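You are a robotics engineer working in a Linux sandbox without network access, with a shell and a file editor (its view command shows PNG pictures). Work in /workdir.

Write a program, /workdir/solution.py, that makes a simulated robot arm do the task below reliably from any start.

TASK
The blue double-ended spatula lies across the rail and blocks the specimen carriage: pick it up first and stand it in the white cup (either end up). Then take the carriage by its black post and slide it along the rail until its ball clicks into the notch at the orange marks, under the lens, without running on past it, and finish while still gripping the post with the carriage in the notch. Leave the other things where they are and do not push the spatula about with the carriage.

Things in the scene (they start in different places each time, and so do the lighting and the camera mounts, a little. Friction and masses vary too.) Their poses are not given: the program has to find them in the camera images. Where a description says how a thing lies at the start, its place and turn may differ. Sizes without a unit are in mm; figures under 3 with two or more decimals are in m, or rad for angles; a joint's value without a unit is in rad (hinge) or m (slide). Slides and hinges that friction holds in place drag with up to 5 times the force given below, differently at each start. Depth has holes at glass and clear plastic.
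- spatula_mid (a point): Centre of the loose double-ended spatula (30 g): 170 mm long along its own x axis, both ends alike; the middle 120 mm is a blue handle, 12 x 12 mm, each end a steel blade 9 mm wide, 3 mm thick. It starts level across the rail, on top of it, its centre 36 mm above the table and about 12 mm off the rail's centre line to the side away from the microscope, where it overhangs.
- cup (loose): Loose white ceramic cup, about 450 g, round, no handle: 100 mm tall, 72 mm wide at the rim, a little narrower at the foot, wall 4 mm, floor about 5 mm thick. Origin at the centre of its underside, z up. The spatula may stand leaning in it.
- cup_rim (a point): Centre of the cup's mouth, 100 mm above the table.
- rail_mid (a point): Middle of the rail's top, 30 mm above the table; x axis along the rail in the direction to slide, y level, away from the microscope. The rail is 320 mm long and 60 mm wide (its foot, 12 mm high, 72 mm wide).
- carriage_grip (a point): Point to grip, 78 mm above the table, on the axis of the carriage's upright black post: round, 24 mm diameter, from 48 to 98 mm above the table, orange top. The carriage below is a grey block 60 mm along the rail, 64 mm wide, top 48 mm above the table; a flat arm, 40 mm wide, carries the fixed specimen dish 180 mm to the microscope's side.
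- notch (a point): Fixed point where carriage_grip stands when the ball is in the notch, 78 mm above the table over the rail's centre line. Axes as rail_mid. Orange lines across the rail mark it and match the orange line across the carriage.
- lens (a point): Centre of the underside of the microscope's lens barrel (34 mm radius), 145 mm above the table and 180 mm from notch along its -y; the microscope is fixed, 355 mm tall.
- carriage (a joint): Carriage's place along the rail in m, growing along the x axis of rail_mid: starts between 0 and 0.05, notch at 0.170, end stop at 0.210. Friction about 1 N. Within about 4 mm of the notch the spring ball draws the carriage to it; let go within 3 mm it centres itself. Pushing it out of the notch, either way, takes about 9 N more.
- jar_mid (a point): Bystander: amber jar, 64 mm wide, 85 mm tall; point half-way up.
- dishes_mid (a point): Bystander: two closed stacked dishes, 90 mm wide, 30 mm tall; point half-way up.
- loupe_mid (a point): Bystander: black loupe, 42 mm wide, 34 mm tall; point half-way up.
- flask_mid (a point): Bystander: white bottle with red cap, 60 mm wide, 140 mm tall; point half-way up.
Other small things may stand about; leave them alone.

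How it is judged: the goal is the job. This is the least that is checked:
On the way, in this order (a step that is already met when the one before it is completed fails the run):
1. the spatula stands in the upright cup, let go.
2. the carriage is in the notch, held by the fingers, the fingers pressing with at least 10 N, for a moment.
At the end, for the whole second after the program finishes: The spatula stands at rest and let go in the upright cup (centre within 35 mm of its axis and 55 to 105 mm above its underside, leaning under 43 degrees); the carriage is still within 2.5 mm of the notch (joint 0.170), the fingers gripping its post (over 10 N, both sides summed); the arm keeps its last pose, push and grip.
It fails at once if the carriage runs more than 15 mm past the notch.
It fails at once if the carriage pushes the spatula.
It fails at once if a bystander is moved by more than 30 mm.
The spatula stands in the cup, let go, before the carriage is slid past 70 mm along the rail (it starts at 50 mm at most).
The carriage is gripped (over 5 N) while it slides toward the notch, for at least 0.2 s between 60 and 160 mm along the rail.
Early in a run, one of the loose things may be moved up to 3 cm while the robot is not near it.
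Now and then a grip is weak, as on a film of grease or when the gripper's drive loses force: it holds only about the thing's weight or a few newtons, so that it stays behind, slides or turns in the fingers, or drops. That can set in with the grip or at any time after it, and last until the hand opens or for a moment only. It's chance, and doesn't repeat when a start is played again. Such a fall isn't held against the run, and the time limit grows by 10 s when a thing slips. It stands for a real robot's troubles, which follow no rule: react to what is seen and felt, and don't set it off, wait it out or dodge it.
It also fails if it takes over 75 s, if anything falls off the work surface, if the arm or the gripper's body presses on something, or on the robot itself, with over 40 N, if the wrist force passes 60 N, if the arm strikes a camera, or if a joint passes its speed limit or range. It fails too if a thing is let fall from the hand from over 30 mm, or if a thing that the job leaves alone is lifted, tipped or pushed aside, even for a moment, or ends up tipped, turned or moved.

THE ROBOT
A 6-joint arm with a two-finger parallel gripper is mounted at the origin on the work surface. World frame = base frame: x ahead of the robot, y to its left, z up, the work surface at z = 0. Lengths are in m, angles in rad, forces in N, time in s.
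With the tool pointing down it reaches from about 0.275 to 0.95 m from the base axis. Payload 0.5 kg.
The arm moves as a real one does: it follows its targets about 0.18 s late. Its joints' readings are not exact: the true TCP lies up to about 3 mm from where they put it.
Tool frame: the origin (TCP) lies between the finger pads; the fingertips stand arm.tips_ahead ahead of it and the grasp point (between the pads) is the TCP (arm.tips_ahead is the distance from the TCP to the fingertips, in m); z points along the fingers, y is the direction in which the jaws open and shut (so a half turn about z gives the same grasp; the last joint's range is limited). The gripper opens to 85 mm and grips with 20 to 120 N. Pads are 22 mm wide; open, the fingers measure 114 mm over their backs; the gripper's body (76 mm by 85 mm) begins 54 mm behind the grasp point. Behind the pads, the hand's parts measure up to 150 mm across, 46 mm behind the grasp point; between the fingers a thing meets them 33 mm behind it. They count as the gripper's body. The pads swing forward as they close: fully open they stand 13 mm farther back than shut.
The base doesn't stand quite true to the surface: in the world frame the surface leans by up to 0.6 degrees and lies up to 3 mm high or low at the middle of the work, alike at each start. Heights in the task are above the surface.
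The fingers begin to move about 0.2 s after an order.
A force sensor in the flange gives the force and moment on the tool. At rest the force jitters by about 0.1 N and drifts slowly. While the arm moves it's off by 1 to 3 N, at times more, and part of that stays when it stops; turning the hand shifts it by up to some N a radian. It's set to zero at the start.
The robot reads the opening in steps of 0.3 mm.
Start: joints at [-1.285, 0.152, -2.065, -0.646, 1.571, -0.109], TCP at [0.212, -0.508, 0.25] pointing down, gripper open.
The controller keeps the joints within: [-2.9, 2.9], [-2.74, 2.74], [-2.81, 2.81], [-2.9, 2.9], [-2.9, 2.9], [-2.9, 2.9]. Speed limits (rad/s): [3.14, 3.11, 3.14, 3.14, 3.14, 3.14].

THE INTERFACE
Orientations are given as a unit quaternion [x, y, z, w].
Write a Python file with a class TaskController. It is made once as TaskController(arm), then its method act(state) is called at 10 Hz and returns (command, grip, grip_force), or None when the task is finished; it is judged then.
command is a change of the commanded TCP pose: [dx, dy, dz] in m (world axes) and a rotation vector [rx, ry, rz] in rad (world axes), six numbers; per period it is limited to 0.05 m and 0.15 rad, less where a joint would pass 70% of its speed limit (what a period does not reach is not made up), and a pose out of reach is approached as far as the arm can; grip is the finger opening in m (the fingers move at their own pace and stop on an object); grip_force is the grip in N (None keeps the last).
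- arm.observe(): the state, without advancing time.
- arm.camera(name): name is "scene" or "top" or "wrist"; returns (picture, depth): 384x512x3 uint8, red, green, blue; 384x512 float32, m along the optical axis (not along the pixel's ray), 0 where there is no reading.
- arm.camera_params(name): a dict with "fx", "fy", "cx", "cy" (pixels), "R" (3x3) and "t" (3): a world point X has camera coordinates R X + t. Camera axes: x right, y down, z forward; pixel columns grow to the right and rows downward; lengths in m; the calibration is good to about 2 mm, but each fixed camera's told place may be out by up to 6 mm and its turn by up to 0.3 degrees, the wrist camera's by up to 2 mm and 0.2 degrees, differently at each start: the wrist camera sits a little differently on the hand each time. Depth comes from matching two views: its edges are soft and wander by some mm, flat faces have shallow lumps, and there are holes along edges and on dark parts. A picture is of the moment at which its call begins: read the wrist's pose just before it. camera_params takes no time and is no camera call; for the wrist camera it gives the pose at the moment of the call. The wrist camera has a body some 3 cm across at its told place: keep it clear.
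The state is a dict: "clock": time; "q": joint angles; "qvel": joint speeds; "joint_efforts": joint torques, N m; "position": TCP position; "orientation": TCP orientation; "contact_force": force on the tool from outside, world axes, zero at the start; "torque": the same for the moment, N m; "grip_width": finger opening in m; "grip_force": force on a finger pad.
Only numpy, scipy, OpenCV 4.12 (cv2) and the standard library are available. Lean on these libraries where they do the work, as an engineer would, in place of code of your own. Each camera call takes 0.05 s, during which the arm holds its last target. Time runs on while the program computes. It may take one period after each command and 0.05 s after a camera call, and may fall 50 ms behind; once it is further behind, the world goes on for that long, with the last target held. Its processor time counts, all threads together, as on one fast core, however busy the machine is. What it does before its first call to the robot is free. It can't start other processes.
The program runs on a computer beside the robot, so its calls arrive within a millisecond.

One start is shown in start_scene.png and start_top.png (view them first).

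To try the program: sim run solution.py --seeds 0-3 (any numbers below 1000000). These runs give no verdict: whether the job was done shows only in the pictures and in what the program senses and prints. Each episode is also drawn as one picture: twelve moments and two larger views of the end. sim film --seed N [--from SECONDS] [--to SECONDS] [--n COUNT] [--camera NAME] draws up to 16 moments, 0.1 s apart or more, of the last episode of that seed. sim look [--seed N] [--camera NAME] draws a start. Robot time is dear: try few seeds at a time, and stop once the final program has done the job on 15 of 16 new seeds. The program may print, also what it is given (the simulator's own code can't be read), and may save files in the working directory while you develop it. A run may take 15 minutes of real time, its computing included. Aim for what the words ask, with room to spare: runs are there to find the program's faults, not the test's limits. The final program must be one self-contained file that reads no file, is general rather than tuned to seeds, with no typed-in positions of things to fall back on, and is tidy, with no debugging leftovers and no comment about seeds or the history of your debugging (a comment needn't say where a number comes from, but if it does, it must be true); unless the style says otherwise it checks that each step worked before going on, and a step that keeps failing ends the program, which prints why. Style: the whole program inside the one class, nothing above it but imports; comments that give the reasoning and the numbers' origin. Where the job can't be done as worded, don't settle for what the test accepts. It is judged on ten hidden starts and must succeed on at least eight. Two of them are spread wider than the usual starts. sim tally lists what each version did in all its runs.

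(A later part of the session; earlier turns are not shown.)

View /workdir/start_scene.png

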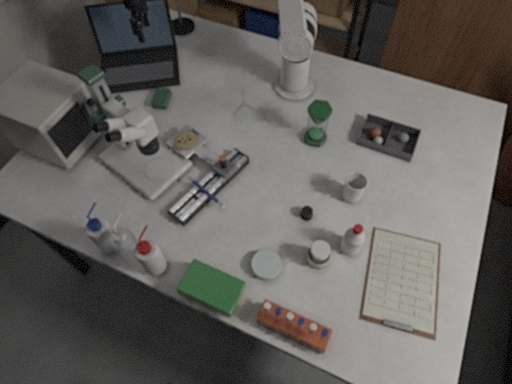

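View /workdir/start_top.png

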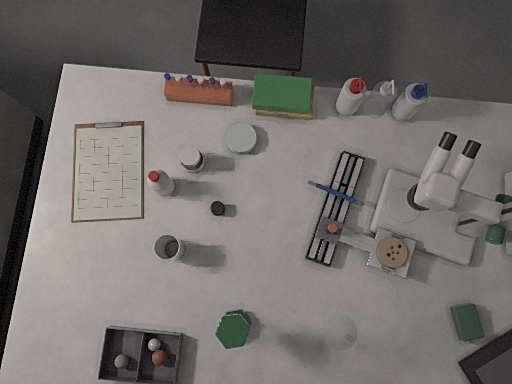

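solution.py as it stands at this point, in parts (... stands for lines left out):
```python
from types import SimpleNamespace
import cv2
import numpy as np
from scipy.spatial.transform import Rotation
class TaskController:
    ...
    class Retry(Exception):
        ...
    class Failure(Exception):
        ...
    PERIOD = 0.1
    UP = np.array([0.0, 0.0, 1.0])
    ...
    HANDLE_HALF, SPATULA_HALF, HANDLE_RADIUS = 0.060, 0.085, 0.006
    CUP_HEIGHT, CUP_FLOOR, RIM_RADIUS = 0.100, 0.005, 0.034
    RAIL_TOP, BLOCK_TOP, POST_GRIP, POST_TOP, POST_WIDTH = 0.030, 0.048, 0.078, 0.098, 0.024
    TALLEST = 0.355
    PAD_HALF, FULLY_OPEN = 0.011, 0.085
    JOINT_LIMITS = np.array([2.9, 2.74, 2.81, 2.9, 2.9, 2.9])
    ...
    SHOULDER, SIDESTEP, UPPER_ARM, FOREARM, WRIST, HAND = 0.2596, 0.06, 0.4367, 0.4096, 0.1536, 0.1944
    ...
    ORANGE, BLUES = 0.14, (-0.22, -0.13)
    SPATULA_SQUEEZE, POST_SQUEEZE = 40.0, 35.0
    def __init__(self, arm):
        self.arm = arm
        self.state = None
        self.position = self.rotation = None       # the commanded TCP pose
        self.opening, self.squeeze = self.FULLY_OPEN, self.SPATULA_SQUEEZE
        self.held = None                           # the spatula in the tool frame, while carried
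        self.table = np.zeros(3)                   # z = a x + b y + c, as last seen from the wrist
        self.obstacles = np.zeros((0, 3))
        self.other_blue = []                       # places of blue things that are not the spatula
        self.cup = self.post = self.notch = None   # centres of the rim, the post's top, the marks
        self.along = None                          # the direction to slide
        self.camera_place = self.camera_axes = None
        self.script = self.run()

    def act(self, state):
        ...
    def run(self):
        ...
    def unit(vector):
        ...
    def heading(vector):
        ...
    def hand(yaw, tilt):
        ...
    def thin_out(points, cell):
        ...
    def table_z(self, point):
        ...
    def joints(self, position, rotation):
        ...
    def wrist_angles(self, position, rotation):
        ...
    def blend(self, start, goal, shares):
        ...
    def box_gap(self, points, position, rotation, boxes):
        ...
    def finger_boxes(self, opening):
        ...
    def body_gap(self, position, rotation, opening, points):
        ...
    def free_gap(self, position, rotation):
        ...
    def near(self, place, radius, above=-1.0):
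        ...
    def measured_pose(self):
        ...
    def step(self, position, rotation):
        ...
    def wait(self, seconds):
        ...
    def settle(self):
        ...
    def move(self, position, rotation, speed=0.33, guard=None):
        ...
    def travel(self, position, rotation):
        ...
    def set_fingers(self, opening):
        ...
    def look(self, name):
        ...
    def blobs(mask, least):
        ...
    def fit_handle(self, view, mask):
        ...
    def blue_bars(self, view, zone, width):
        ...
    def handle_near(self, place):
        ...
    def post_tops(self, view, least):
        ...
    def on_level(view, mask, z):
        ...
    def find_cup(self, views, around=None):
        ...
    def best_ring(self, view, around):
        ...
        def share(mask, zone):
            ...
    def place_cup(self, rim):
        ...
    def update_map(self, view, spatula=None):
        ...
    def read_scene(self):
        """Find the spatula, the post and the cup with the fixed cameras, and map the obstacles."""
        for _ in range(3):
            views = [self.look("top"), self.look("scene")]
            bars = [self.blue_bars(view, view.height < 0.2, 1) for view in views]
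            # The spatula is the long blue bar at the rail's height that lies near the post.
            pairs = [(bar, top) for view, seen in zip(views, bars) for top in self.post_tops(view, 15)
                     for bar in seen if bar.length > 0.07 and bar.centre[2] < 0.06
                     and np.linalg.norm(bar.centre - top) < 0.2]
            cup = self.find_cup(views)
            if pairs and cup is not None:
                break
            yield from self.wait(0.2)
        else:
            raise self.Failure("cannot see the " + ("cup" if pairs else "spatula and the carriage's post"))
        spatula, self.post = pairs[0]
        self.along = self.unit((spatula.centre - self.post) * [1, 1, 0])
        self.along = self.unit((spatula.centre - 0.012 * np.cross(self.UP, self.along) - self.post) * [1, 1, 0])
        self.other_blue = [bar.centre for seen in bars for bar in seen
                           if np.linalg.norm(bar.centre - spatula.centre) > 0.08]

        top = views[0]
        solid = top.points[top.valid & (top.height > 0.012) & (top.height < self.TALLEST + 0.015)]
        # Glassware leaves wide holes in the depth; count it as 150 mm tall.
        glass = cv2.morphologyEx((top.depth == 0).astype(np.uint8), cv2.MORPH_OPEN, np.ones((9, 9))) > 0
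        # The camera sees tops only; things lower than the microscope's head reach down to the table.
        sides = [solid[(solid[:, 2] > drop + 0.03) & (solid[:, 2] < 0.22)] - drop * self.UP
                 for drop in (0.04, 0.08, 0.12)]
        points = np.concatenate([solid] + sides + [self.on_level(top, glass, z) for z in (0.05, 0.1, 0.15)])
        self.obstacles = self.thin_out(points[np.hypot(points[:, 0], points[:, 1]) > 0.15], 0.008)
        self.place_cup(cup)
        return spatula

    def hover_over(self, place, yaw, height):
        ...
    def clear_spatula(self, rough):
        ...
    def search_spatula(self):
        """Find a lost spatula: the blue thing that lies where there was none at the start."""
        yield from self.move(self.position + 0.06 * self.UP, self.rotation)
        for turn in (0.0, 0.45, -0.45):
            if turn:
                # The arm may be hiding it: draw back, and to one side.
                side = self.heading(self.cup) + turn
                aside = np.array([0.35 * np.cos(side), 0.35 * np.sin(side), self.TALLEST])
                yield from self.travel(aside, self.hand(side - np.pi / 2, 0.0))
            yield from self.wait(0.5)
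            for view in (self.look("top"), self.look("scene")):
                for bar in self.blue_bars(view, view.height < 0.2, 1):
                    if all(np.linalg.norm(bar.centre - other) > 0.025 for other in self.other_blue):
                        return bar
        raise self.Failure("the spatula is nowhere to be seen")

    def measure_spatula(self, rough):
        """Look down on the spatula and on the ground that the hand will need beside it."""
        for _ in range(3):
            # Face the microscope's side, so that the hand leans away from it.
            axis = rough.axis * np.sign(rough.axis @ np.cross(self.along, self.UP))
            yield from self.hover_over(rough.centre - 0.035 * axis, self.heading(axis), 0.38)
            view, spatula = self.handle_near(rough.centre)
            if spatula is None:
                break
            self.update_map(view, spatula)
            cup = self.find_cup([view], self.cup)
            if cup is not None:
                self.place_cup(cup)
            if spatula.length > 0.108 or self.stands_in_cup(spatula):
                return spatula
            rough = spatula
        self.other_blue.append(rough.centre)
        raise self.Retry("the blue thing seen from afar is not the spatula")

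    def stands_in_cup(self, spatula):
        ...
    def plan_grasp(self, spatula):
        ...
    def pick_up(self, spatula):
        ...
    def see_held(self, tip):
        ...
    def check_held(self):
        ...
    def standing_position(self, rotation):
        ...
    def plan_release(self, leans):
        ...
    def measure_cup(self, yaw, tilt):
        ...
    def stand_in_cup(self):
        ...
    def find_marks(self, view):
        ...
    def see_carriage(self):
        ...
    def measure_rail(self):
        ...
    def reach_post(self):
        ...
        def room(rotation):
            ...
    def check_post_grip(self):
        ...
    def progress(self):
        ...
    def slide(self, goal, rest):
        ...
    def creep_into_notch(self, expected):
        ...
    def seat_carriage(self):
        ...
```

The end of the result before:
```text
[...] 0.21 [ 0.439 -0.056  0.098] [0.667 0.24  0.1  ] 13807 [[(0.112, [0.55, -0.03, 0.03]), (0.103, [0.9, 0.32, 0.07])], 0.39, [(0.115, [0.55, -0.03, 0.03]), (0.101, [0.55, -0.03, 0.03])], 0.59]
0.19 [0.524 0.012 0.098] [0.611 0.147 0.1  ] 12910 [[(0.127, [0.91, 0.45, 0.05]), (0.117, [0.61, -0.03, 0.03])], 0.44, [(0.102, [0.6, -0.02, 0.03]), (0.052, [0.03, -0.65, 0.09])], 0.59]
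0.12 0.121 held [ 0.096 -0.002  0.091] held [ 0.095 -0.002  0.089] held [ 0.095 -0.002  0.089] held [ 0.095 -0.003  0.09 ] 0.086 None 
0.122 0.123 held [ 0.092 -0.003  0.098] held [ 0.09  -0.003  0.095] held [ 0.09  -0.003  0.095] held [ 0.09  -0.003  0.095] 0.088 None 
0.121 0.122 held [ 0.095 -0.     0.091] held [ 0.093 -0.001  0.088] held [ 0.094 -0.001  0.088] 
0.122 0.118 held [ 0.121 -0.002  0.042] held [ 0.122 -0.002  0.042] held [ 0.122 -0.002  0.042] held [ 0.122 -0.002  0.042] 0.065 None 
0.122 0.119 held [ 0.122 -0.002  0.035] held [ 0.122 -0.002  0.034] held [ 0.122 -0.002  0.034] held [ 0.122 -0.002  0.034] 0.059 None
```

```bash
cd /workdir; python3 - <<'E'
s=open('solution.py').read()
def rep(a,b,n=1):
    global s
    assert s.count(a)>=1,a
    s=s.replace(a,b)
def between(a,b,new):
    global s
    i=s.index(a);j=s.index(b,i);s=s[:i]+new+s[j:]
rep('''        self.other_blue = []                       # places of blue things that are not the spatula
''','''        self.not_spatula = {}                      # per fixed camera, the pixels of other blue things
        self.false_leads = []                      # places where a close look found no spatula
''')
between("        self.other_blue = [bar","\n        top = views[0]",'''        for name, view in zip(("top", "scene"), views):
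            others = (view.warmth < self.BLUES[1]) & (np.linalg.norm(view.points - spatula.centre, axis=2) > 0.2)
            self.not_spatula[name] = cv2.dilate(others.astype(np.uint8), np.ones((3, 3))) > 0
''')
between('            for view in (self.look("top"), self.look("scene")):\n                for bar','        raise self.Failure("the spatula is nowhere','''            bars = []
            for name, others in self.not_spatula.items():
                view = self.look(name)
                bars += [bar for bar in self.blue_bars(view, ~others & (view.height < 0.2), 1)
                         if all(np.linalg.norm(bar.centre - lead) > 0.02 for lead in self.false_leads)]
            if bars:
                # Prefer a long one, close to where the hand lost it.
                return max(bars, key=lambda bar: bar.length - 0.2 * np.linalg.norm(bar.centre - lost_at))
''')
rep('''        yield from self.move(self.position + 0.06 * self.UP, self.rotation)
        for turn''','''        lost_at = self.position
        yield from self.move(self.position + 0.06 * self.UP, self.rotation)
        for turn''')
rep("self.other_blue.append(rough.centre)","self.false_leads.append(rough.centre)")
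open('solution.py','w').write(s)
E
cat > fault.py <<'E'

_B2=TaskController
class TaskController(_B2):
    def __init__(s,arm):
        super().__init__(arm); s.t0=None; s.done=False
        for i in range(99):
            try: os.mkdir('/workdir/tickets/%d'%i); break
            except FileExistsError: pass
        s.mode=MODES[i%len(MODES)]; print('MODE',s.mode)
    def act(s,st):
        r=super().act(st)
        if r is None or s.done: return r
        kind,delay,dur,op=s.mode
        if s.t0 is None and ((kind=='held' and s.held is not None) or (kind=='grip' and st['grip_force']>20) or (kind=='post' and s.notch is not None and st['grip_force']>20)): s.t0=st['clock']
        if s.t0 is not None and st['clock']>=s.t0+delay-.01:
            if st['clock']>s.t0+delay+dur-.01 or r[1]>0.01: s.done=True
            else: return r[0],op,r[2]
        return r
E
mk(){ rm -rf tickets; mkdir tickets; (cat solution.py wrap.py; echo "MODES=$1"; cat fault.py) > devf.py; }
mk "[('held',0.4,0.4,0.03),('held',1.3,0.4,0.03),('held',0.3,0.3,0.0121),('post',1.0,9,0.026)]"; sim run devf.py --seeds 11-14
```

```text
seed 11: ran (38.71 s, 0.41 s of it while the program computed)
  peaks (forces smoothed over 0.04 s; joint_speed as a share of its limit): {'wrist_N': 12.8, 'joint_speed': 0.53}
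  printed:
    MODE ('held', 0.4, 0.4, 0.03)
    0.1 cup [0.439 0.31  0.1  ]
       ring score 0.00
    4.0 grasp: c [0.615 0.015 0.033] len 0.121 slant 50 axis [-0.55 -0.84 -0.02] shallow False 0.036 gap 0.017
    7.9 held (array([ 0.096, -0.   ,  0.091]), np.float64(49.7)) w 0.0110 f 43.8
    8.0 release [270. -36.]
    9.1 s: the spatula slipped out of the fingers
       ring score 0.00
    11.2 grasp: c [0.653 0.098 0.007] len 0.121 slant 90 axis [-0.87 -0.49  0.04] shallow True 0.036 gap 0.021
    16.0 held (array([ 0.124, -0.   ,  0.014]), np.float64(90.0)) w 0.0107 f 42.3
    16.0 release [315. -76.]
       ring score 0.60
    19.3 cup [0.436 0.343 0.105]
    19.3 held (array([ 0.125, -0.   ,  0.014]), np.float64(90.1)) w 0.0107 f 42.3
    19.3 release [315. -76.]
    21.9 held (array([ 0.126, -0.   ,  0.014]), np.float64(89.9)) w 0.0107 f 42.3
    25.8 stands True lean 23 top 0.036 cross 0.028
    31.5 left 124.49 F [-3.3  0.7  4.8] grip 39
    33.3 left 57.87 F [-3.9  7.  -1.2] grip 38
    36.7 click at 0.49
    37.3 left -0.49 F [-5.6  7.5 -4.4] grip 38
    end 37.4 217492530
seed 12: ran (27.17 s, 0.23 s of it while the program computed)
  peaks (forces smoothed over 0.04 s; joint_speed as a share of its limit): {'wrist_N': 18.75, 'joint_speed': 0.41}
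  printed:
    MODE ('post', 1.0, 9, 0.026)
    0.1 cup [0.498 0.225 0.1  ]
       ring score 0.00
    3.2 grasp: c [ 0.613 -0.073  0.034] len 0.121 slant 50 axis [-0.02 -1.   -0.01] shallow False 0.036 gap 0.028
    7.3 held (array([ 0.095, -0.001,  0.09 ]), np.float64(49.2)) w 0.0110 f 43.6
    7.3 release [270. -35.]
       ring score 0.73
    9.3 cup [0.485 0.232 0.103]
    9.4 held (array([ 0.095, -0.001,  0.089]), np.float64(49.4)) w 0.0110 f 43.5
    9.4 release [270. -35.]
    11.0 held (array([ 0.095, -0.001,  0.089]), np.float64(49.4)) w 0.0110 f 43.6
    15.1 stands True lean 26 top 0.035 cross 0.027
    19.3 left 127.54 F [-1.8  1.1  3.5] grip 38
    20.5 s: the grip on the post is weak
    21.6 left 62.76 F [ 1.9  2.5 -2.7] grip 36
    25.1 click at -0.36
    25.8 left 0.37 F [-13.8   4.6   7.3] grip 38
    end 25.9 217493128
seed 13: ran (36.75 s, 0.45 s of it while the program computed)
  peaks (forces smoothed over 0.04 s; joint_speed as a share of its limit): {'wrist_N': 16.61, 'joint_speed': 0.42}
  printed:
    MODE ('held', 1.3, 0.4, 0.03)
    0.1 cup [0.607 0.329 0.1  ]
       ring score 0.00
    3.6 grasp: c [0.59  0.092 0.035] len 0.120 slant 50 axis [ 0.07 -1.   -0.02] shallow False 0.036 gap 0.026
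    7.7 held (array([ 0.095, -0.   ,  0.089]), np.float64(49.8)) w 0.0110 f 43.7
    7.8 release [270. -36.]
       ring score 0.77
    9.7 cup [0.605 0.3   0.104]
    9.8 held None w 0.0168 f 0.0
    9.8 release [270. -36.]
    10.0 s: the spatula slipped out of the fingers
       ring score 0.71
    12.6 cup [0.606 0.306 0.103]
    12.6 grasp: c [0.68  0.344 0.008] len 0.119 slant 50 axis [-0.09 -1.   -0.01] shallow True 0.036 gap 0.017
    17.3 held (array([0.086, 0.   , 0.098]), np.float64(48.9)) w 0.0103 f 40.0
    17.3 release [247. -35.]
       ring score 0.76
    19.3 cup [0.604 0.3   0.104]
    19.3 held (array([ 0.086, -0.   ,  0.097]), np.float64(49.3)) w 0.0103 f 40.0
    19.4 release [247. -35.]
    21.0 held (array([0.087, 0.   , 0.097]), np.float64(49.6)) w 0.0103 f 40.0
    25.1 stands True lean 26 top 0.035 cross 0.027
    29.4 left 127.33 F [-0.6  0.4  1.2] grip 38
    31.3 left 58.21 F [-4.7  3.2  3.2] grip 39
    34.7 click at -0.24
    35.4 left 0.23 F [ -3.5  -5.2 -10.1] grip 39
    end 35.5 217492801
seed 14: ran (26.7 s, 0.15 s of it while the program computed)
  peaks (forces smoothed over 0.04 s; joint_speed as a share of its limit): {'wrist_N': 16.63, 'joint_speed': 0.41}
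  printed:
    MODE ('held', 0.3, 0.3, 0.0121)
    0.1 cup [0.623 0.329 0.1  ]
       ring score 0.00
    3.5 grasp: c [0.617 0.028 0.032] len 0.122 slant 50 axis [-0.   -1.   -0.02] shallow False 0.036 gap 0.028
    7.5 held (array([ 0.096, -0.001,  0.089]), np.float64(49.6)) w 0.0110 f 43.9
    7.5 release [270. -36.]
       ring score 0.62
    9.6 cup [0.649 0.318 0.103]
    9.6 held (array([ 0.072, -0.001,  0.109]), np.float64(36.8)) w 0.0110 f 40.6
    9.5 s: the spatula has shifted in the fingers
    11.2 held (array([ 0.072, -0.001,  0.109]), np.float64(37.0)) w 0.0110 f 40.6
    15.2 stands True lean 26 top 0.036 cross 0.028
    19.4 left 146.33 F [-0.1 -0.1  1.4] grip 38
    21.6 left 57.01 F [-3.7  4.1  2.4] grip 39
    24.6 click at -0.60
    25.3 left 0.64 F [-5.7 -5.2 -9.3] grip 38
    end 25.4 217492884
seed 11 drawn, picture: /workdir/pics/film_21_11.png
seed 12 drawn, picture: /workdir/pics/film_21_12.png
seed 13 drawn, picture: /workdir/pics/film_21_13.png
seed 14 drawn, picture: /workdir/pics/film_21_14.png
4 run
```

View /workdir/pics/film_21_11.png

```bash
cd /workdir; cat > mk.sh <<'E'
rm -rf tickets; mkdir tickets; (cat solution.py wrap.py; echo "MODES=$1"; cat fault.py) > devf.py
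E
sh mk.sh "[('grip',0.1,9,0.0122),('held',0.0,20,0.0121),('held',4.0,0.4,0.03),('held',0.0,0.3,0.0125)]"; sim run devf.py --seeds 15-18
```

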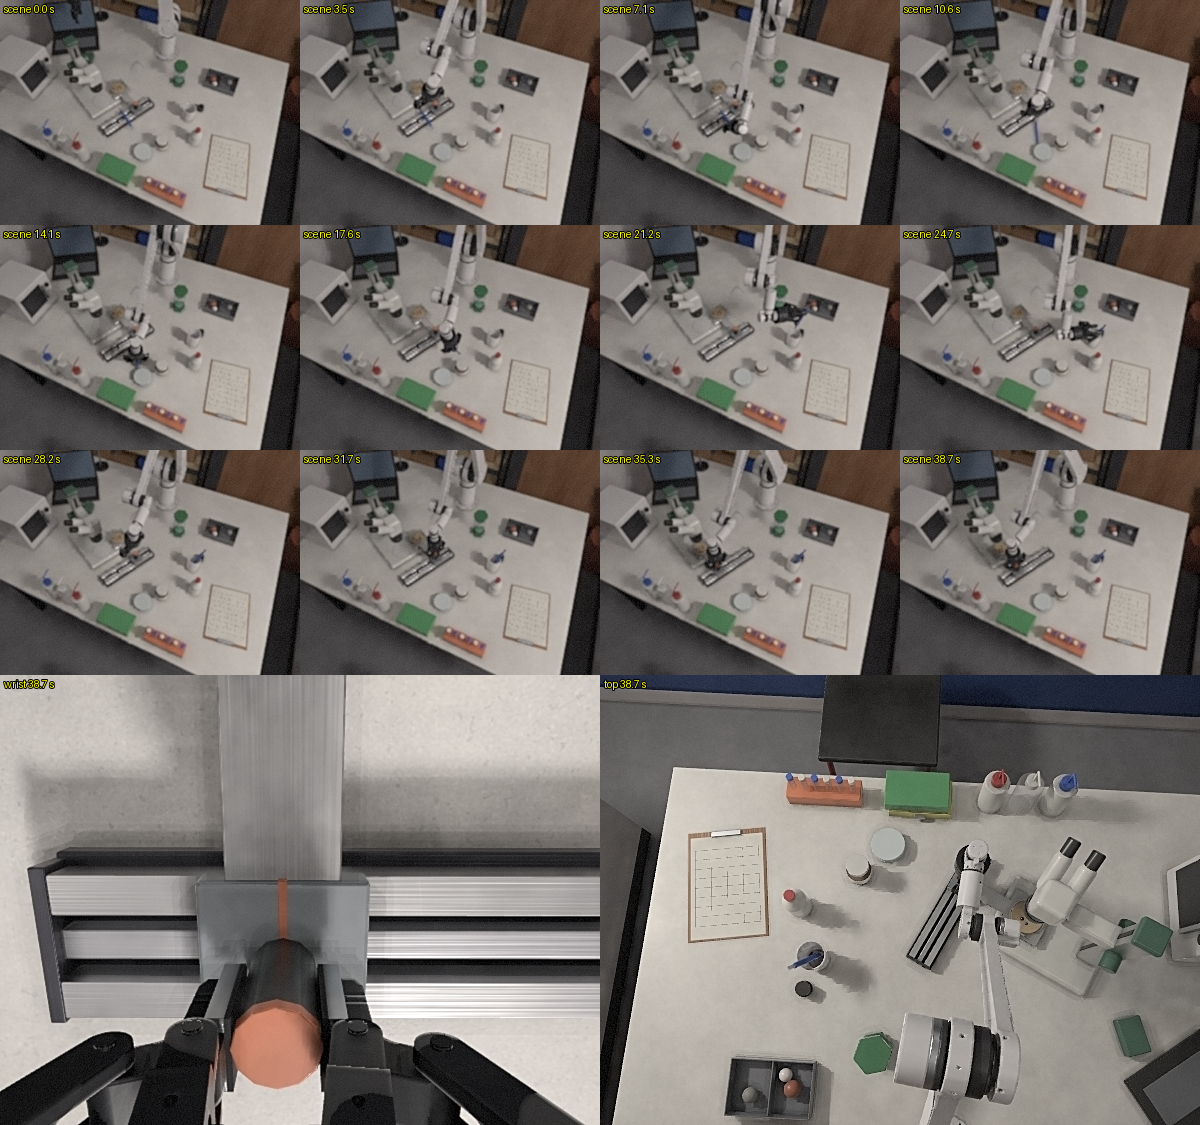

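```text
seed 15: ran (46.67 s, 0.47 s of it while the program computed)
  peaks (forces smoothed over 0.04 s; joint_speed as a share of its limit): {'wrist_N': 17.2, 'joint_speed': 0.48}
  printed:
    MODE ('held', 0.0, 0.3, 0.0125)
    0.1 cup [0.658 0.253 0.1  ]
       ring score 0.39
    4.2 cup [0.688 0.266 0.104]
    4.2 grasp: c [0.628 0.106 0.035] len 0.121 slant 66 axis [-0.39 -0.92 -0.02] shallow False 0.036 gap 0.023
    8.2 held (array([ 0.115, -0.002,  0.058]), np.float64(65.8)) w 0.0110 f 43.5
    8.2 release [315. -52.]
    8.8 s: the spatula slipped out of the fingers
       ring score 0.00
    11.1 grasp: c [0.662 0.16  0.024] len 0.119 slant 50 axis [ 0.1   0.96 -0.26] shallow True 0.036 gap 0.017
    20.0 held (array([ 0.088, -0.006,  0.099]), np.float64(48.7)) w 0.0103 f 39.5
    20.0 release [112. -35.]
       ring score 0.77
    21.9 cup [0.68  0.278 0.104]
    21.9 held (array([ 0.089, -0.005,  0.097]), np.float64(49.5)) w 0.0103 f 39.4
    21.9 release [112. -35.]
    23.7 held (array([ 0.088, -0.006,  0.097]), np.float64(49.5)) w 0.0103 f 39.4
    27.7 stands True lean 26 top 0.035 cross 0.028
    39.0 left 149.78 F [-5.1 -3.7  4.2] grip 39
    41.1 left 51.49 F [-8.1 -0.1  1.9] grip 39
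    44.6 click at 0.54
    45.3 left -0.48 F [-9.5  2.3 -9. ] grip 38
    end 45.4 217626653
seed 16: ran (26.0 s, 0.15 s of it while the program computed)
  peaks (forces smoothed over 0.04 s; joint_speed as a share of its limit): {'wrist_N': 12.44, 'joint_speed': 0.45}
  printed:
    MODE ('held', 4.0, 0.4, 0.03)
    0.1 cup [0.507 0.148 0.1  ]
       ring score 0.41
    3.5 cup [0.505 0.13  0.101]
    3.5 grasp: c [ 0.605 -0.001  0.034] len 0.120 slant 50 axis [-0.22 -0.98 -0.02] shallow False 0.036 gap 0.023
    7.5 held (array([ 0.096, -0.001,  0.09 ]), np.float64(49.6)) w 0.0110 f 43.7
    7.5 release [247. -36.]
       ring score 0.74
    9.5 cup [0.5   0.125 0.104]
    9.6 held (array([ 0.094, -0.001,  0.088]), np.float64(50.0)) w 0.0110 f 43.6
    9.6 release [247. -36.]
    11.4 held (array([ 0.094, -0.002,  0.088]), np.float64(50.1)) w 0.0110 f 43.7
    12.2 s: the spatula slipped out of the fingers
       ring score 0.33
    14.8 cup [0.501 0.131 0.102]
    14.8 stands True lean 26 top 0.039 cross 0.024
    18.8 left 161.93 F [-3.5  0.6  3.6] grip 39
    21.1 left 55.48 F [-5.6  5.2 -6.7] grip 38
    23.9 click at 0.10
    24.6 left -0.20 F [-10.4   0.6   4.3] grip 39
    end 24.7 217626597
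seed 17: ran (34.42 s, 0.12 s of it while the program computed)
  peaks (forces smoothed over 0.04 s; joint_speed as a share of its limit): {'wrist_N': 18.13, 'joint_speed': 0.41}
  printed:
    MODE ('grip', 0.1, 9, 0.0122)
    0.1 cup [0.396 0.32  0.1  ]
       ring score 0.00
    3.4 grasp: c [ 0.599 -0.029  0.035] len 0.122 slant 50 axis [ 0.05 -1.   -0.01] shallow False 0.036 gap 0.025
    7.5 held (array([0.077, 0.   , 0.107]), np.float64(49.5)) w 0.0123 f 0.0
    8.2 TOUCH [ 0.0015  0.0007 -0.0071]
    9.4 s: the grip on the spatula is weak
       ring score 0.00
    10.6 grasp: c [ 0.598 -0.021  0.035] len 0.122 slant 50 axis [ 0.07 -1.   -0.02] shallow False 0.036 gap 0.024
    14.7 held (array([ 0.095, -0.001,  0.089]), np.float64(49.5)) w 0.0110 f 43.6
    14.7 release [270. -35.]
       ring score 0.73
    16.7 cup [0.393 0.302 0.103]
    16.8 held (array([ 0.095, -0.001,  0.088]), np.float64(49.8)) w 0.0110 f 43.5
    16.8 release [270. -36.]
    18.4 held (array([ 0.095, -0.001,  0.088]), np.float64(49.8)) w 0.0110 f 43.5
    22.4 stands True lean 26 top 0.035 cross 0.027
    26.7 left 133.67 F [-0.9 -0.3  4.3] grip 38
    28.7 left 58.90 F [-5.5  3.2  2.9] grip 38
    32.4 click at -0.15
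    33.0 left 0.09 F [ -5.4  -5.7 -11.4] grip 38
    end 33.1 217626162
seed 18: ran (52.53 s, 0.53 s of it while the program computed)
  peaks (forces smoothed over 0.04 s; joint_speed as a share of its limit): {'wrist_N': 16.31, 'joint_speed': 0.45}
  printed:
    MODE ('held', 0.0, 20, 0.0121)
    0.1 cup [0.417 0.287 0.1  ]
       ring score 0.00
    4.2 grasp: c [0.664 0.085 0.036] len 0.122 slant 66 axis [-0.31 -0.95 -0.02] shallow False 0.036 gap 0.020
    8.2 held (array([ 0.114, -0.   ,  0.059]), np.float64(65.6)) w 0.0110 f 43.3
    8.2 release [292. -52.]
       ring score 0.74
    11.3 cup [0.421 0.312 0.106]
    11.4 held None w 0.0120 f 0.0
    11.4 release [292. -52.]
    13.2 held None w 0.0120 f 0.0
    17.3 s: the spatula is not seen standing in the cup
       ring score 0.56
    20.2 cup [0.422 0.317 0.105]
    20.2 grasp: c [0.507 0.284 0.008] len 0.122 slant 58 axis [-0.53  0.85  0.  ] shallow True 0.036 gap 0.024
    27.7 held (array([ 0.095, -0.001,  0.083]), np.float64(57.3)) w 0.0103 f 40.0
    27.7 release [135. -43.]
       ring score 0.73
    30.3 cup [0.417 0.314 0.106]
    30.4 held (array([ 0.095, -0.001,  0.081]), np.float64(57.7)) w 0.0103 f 40.0
    30.4 release [135. -44.]
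    32.0 held (array([ 0.094, -0.001,  0.081]), np.float64(57.8)) w 0.0103 f 40.0
    36.0 stands True lean 26 top 0.034 cross 0.029
    44.8 left 144.33 F [-1.7  1.1  5.9] grip 38
    46.9 left 58.63 F [-2.9  5.2  2. ] grip 38
    50.5 click at 0.17
    51.1 left -0.21 F [-4.8  7.2 -9. ] grip 37
    end 51.2 217626589
seed 15 drawn, picture: /workdir/pics/film_25_15.png
seed 16 drawn, picture: /workdir/pics/film_25_16.png
seed 17 drawn, picture: /workdir/pics/film_25_17.png
seed 18 drawn, picture: /workdir/pics/film_25_18.png
4 run
```

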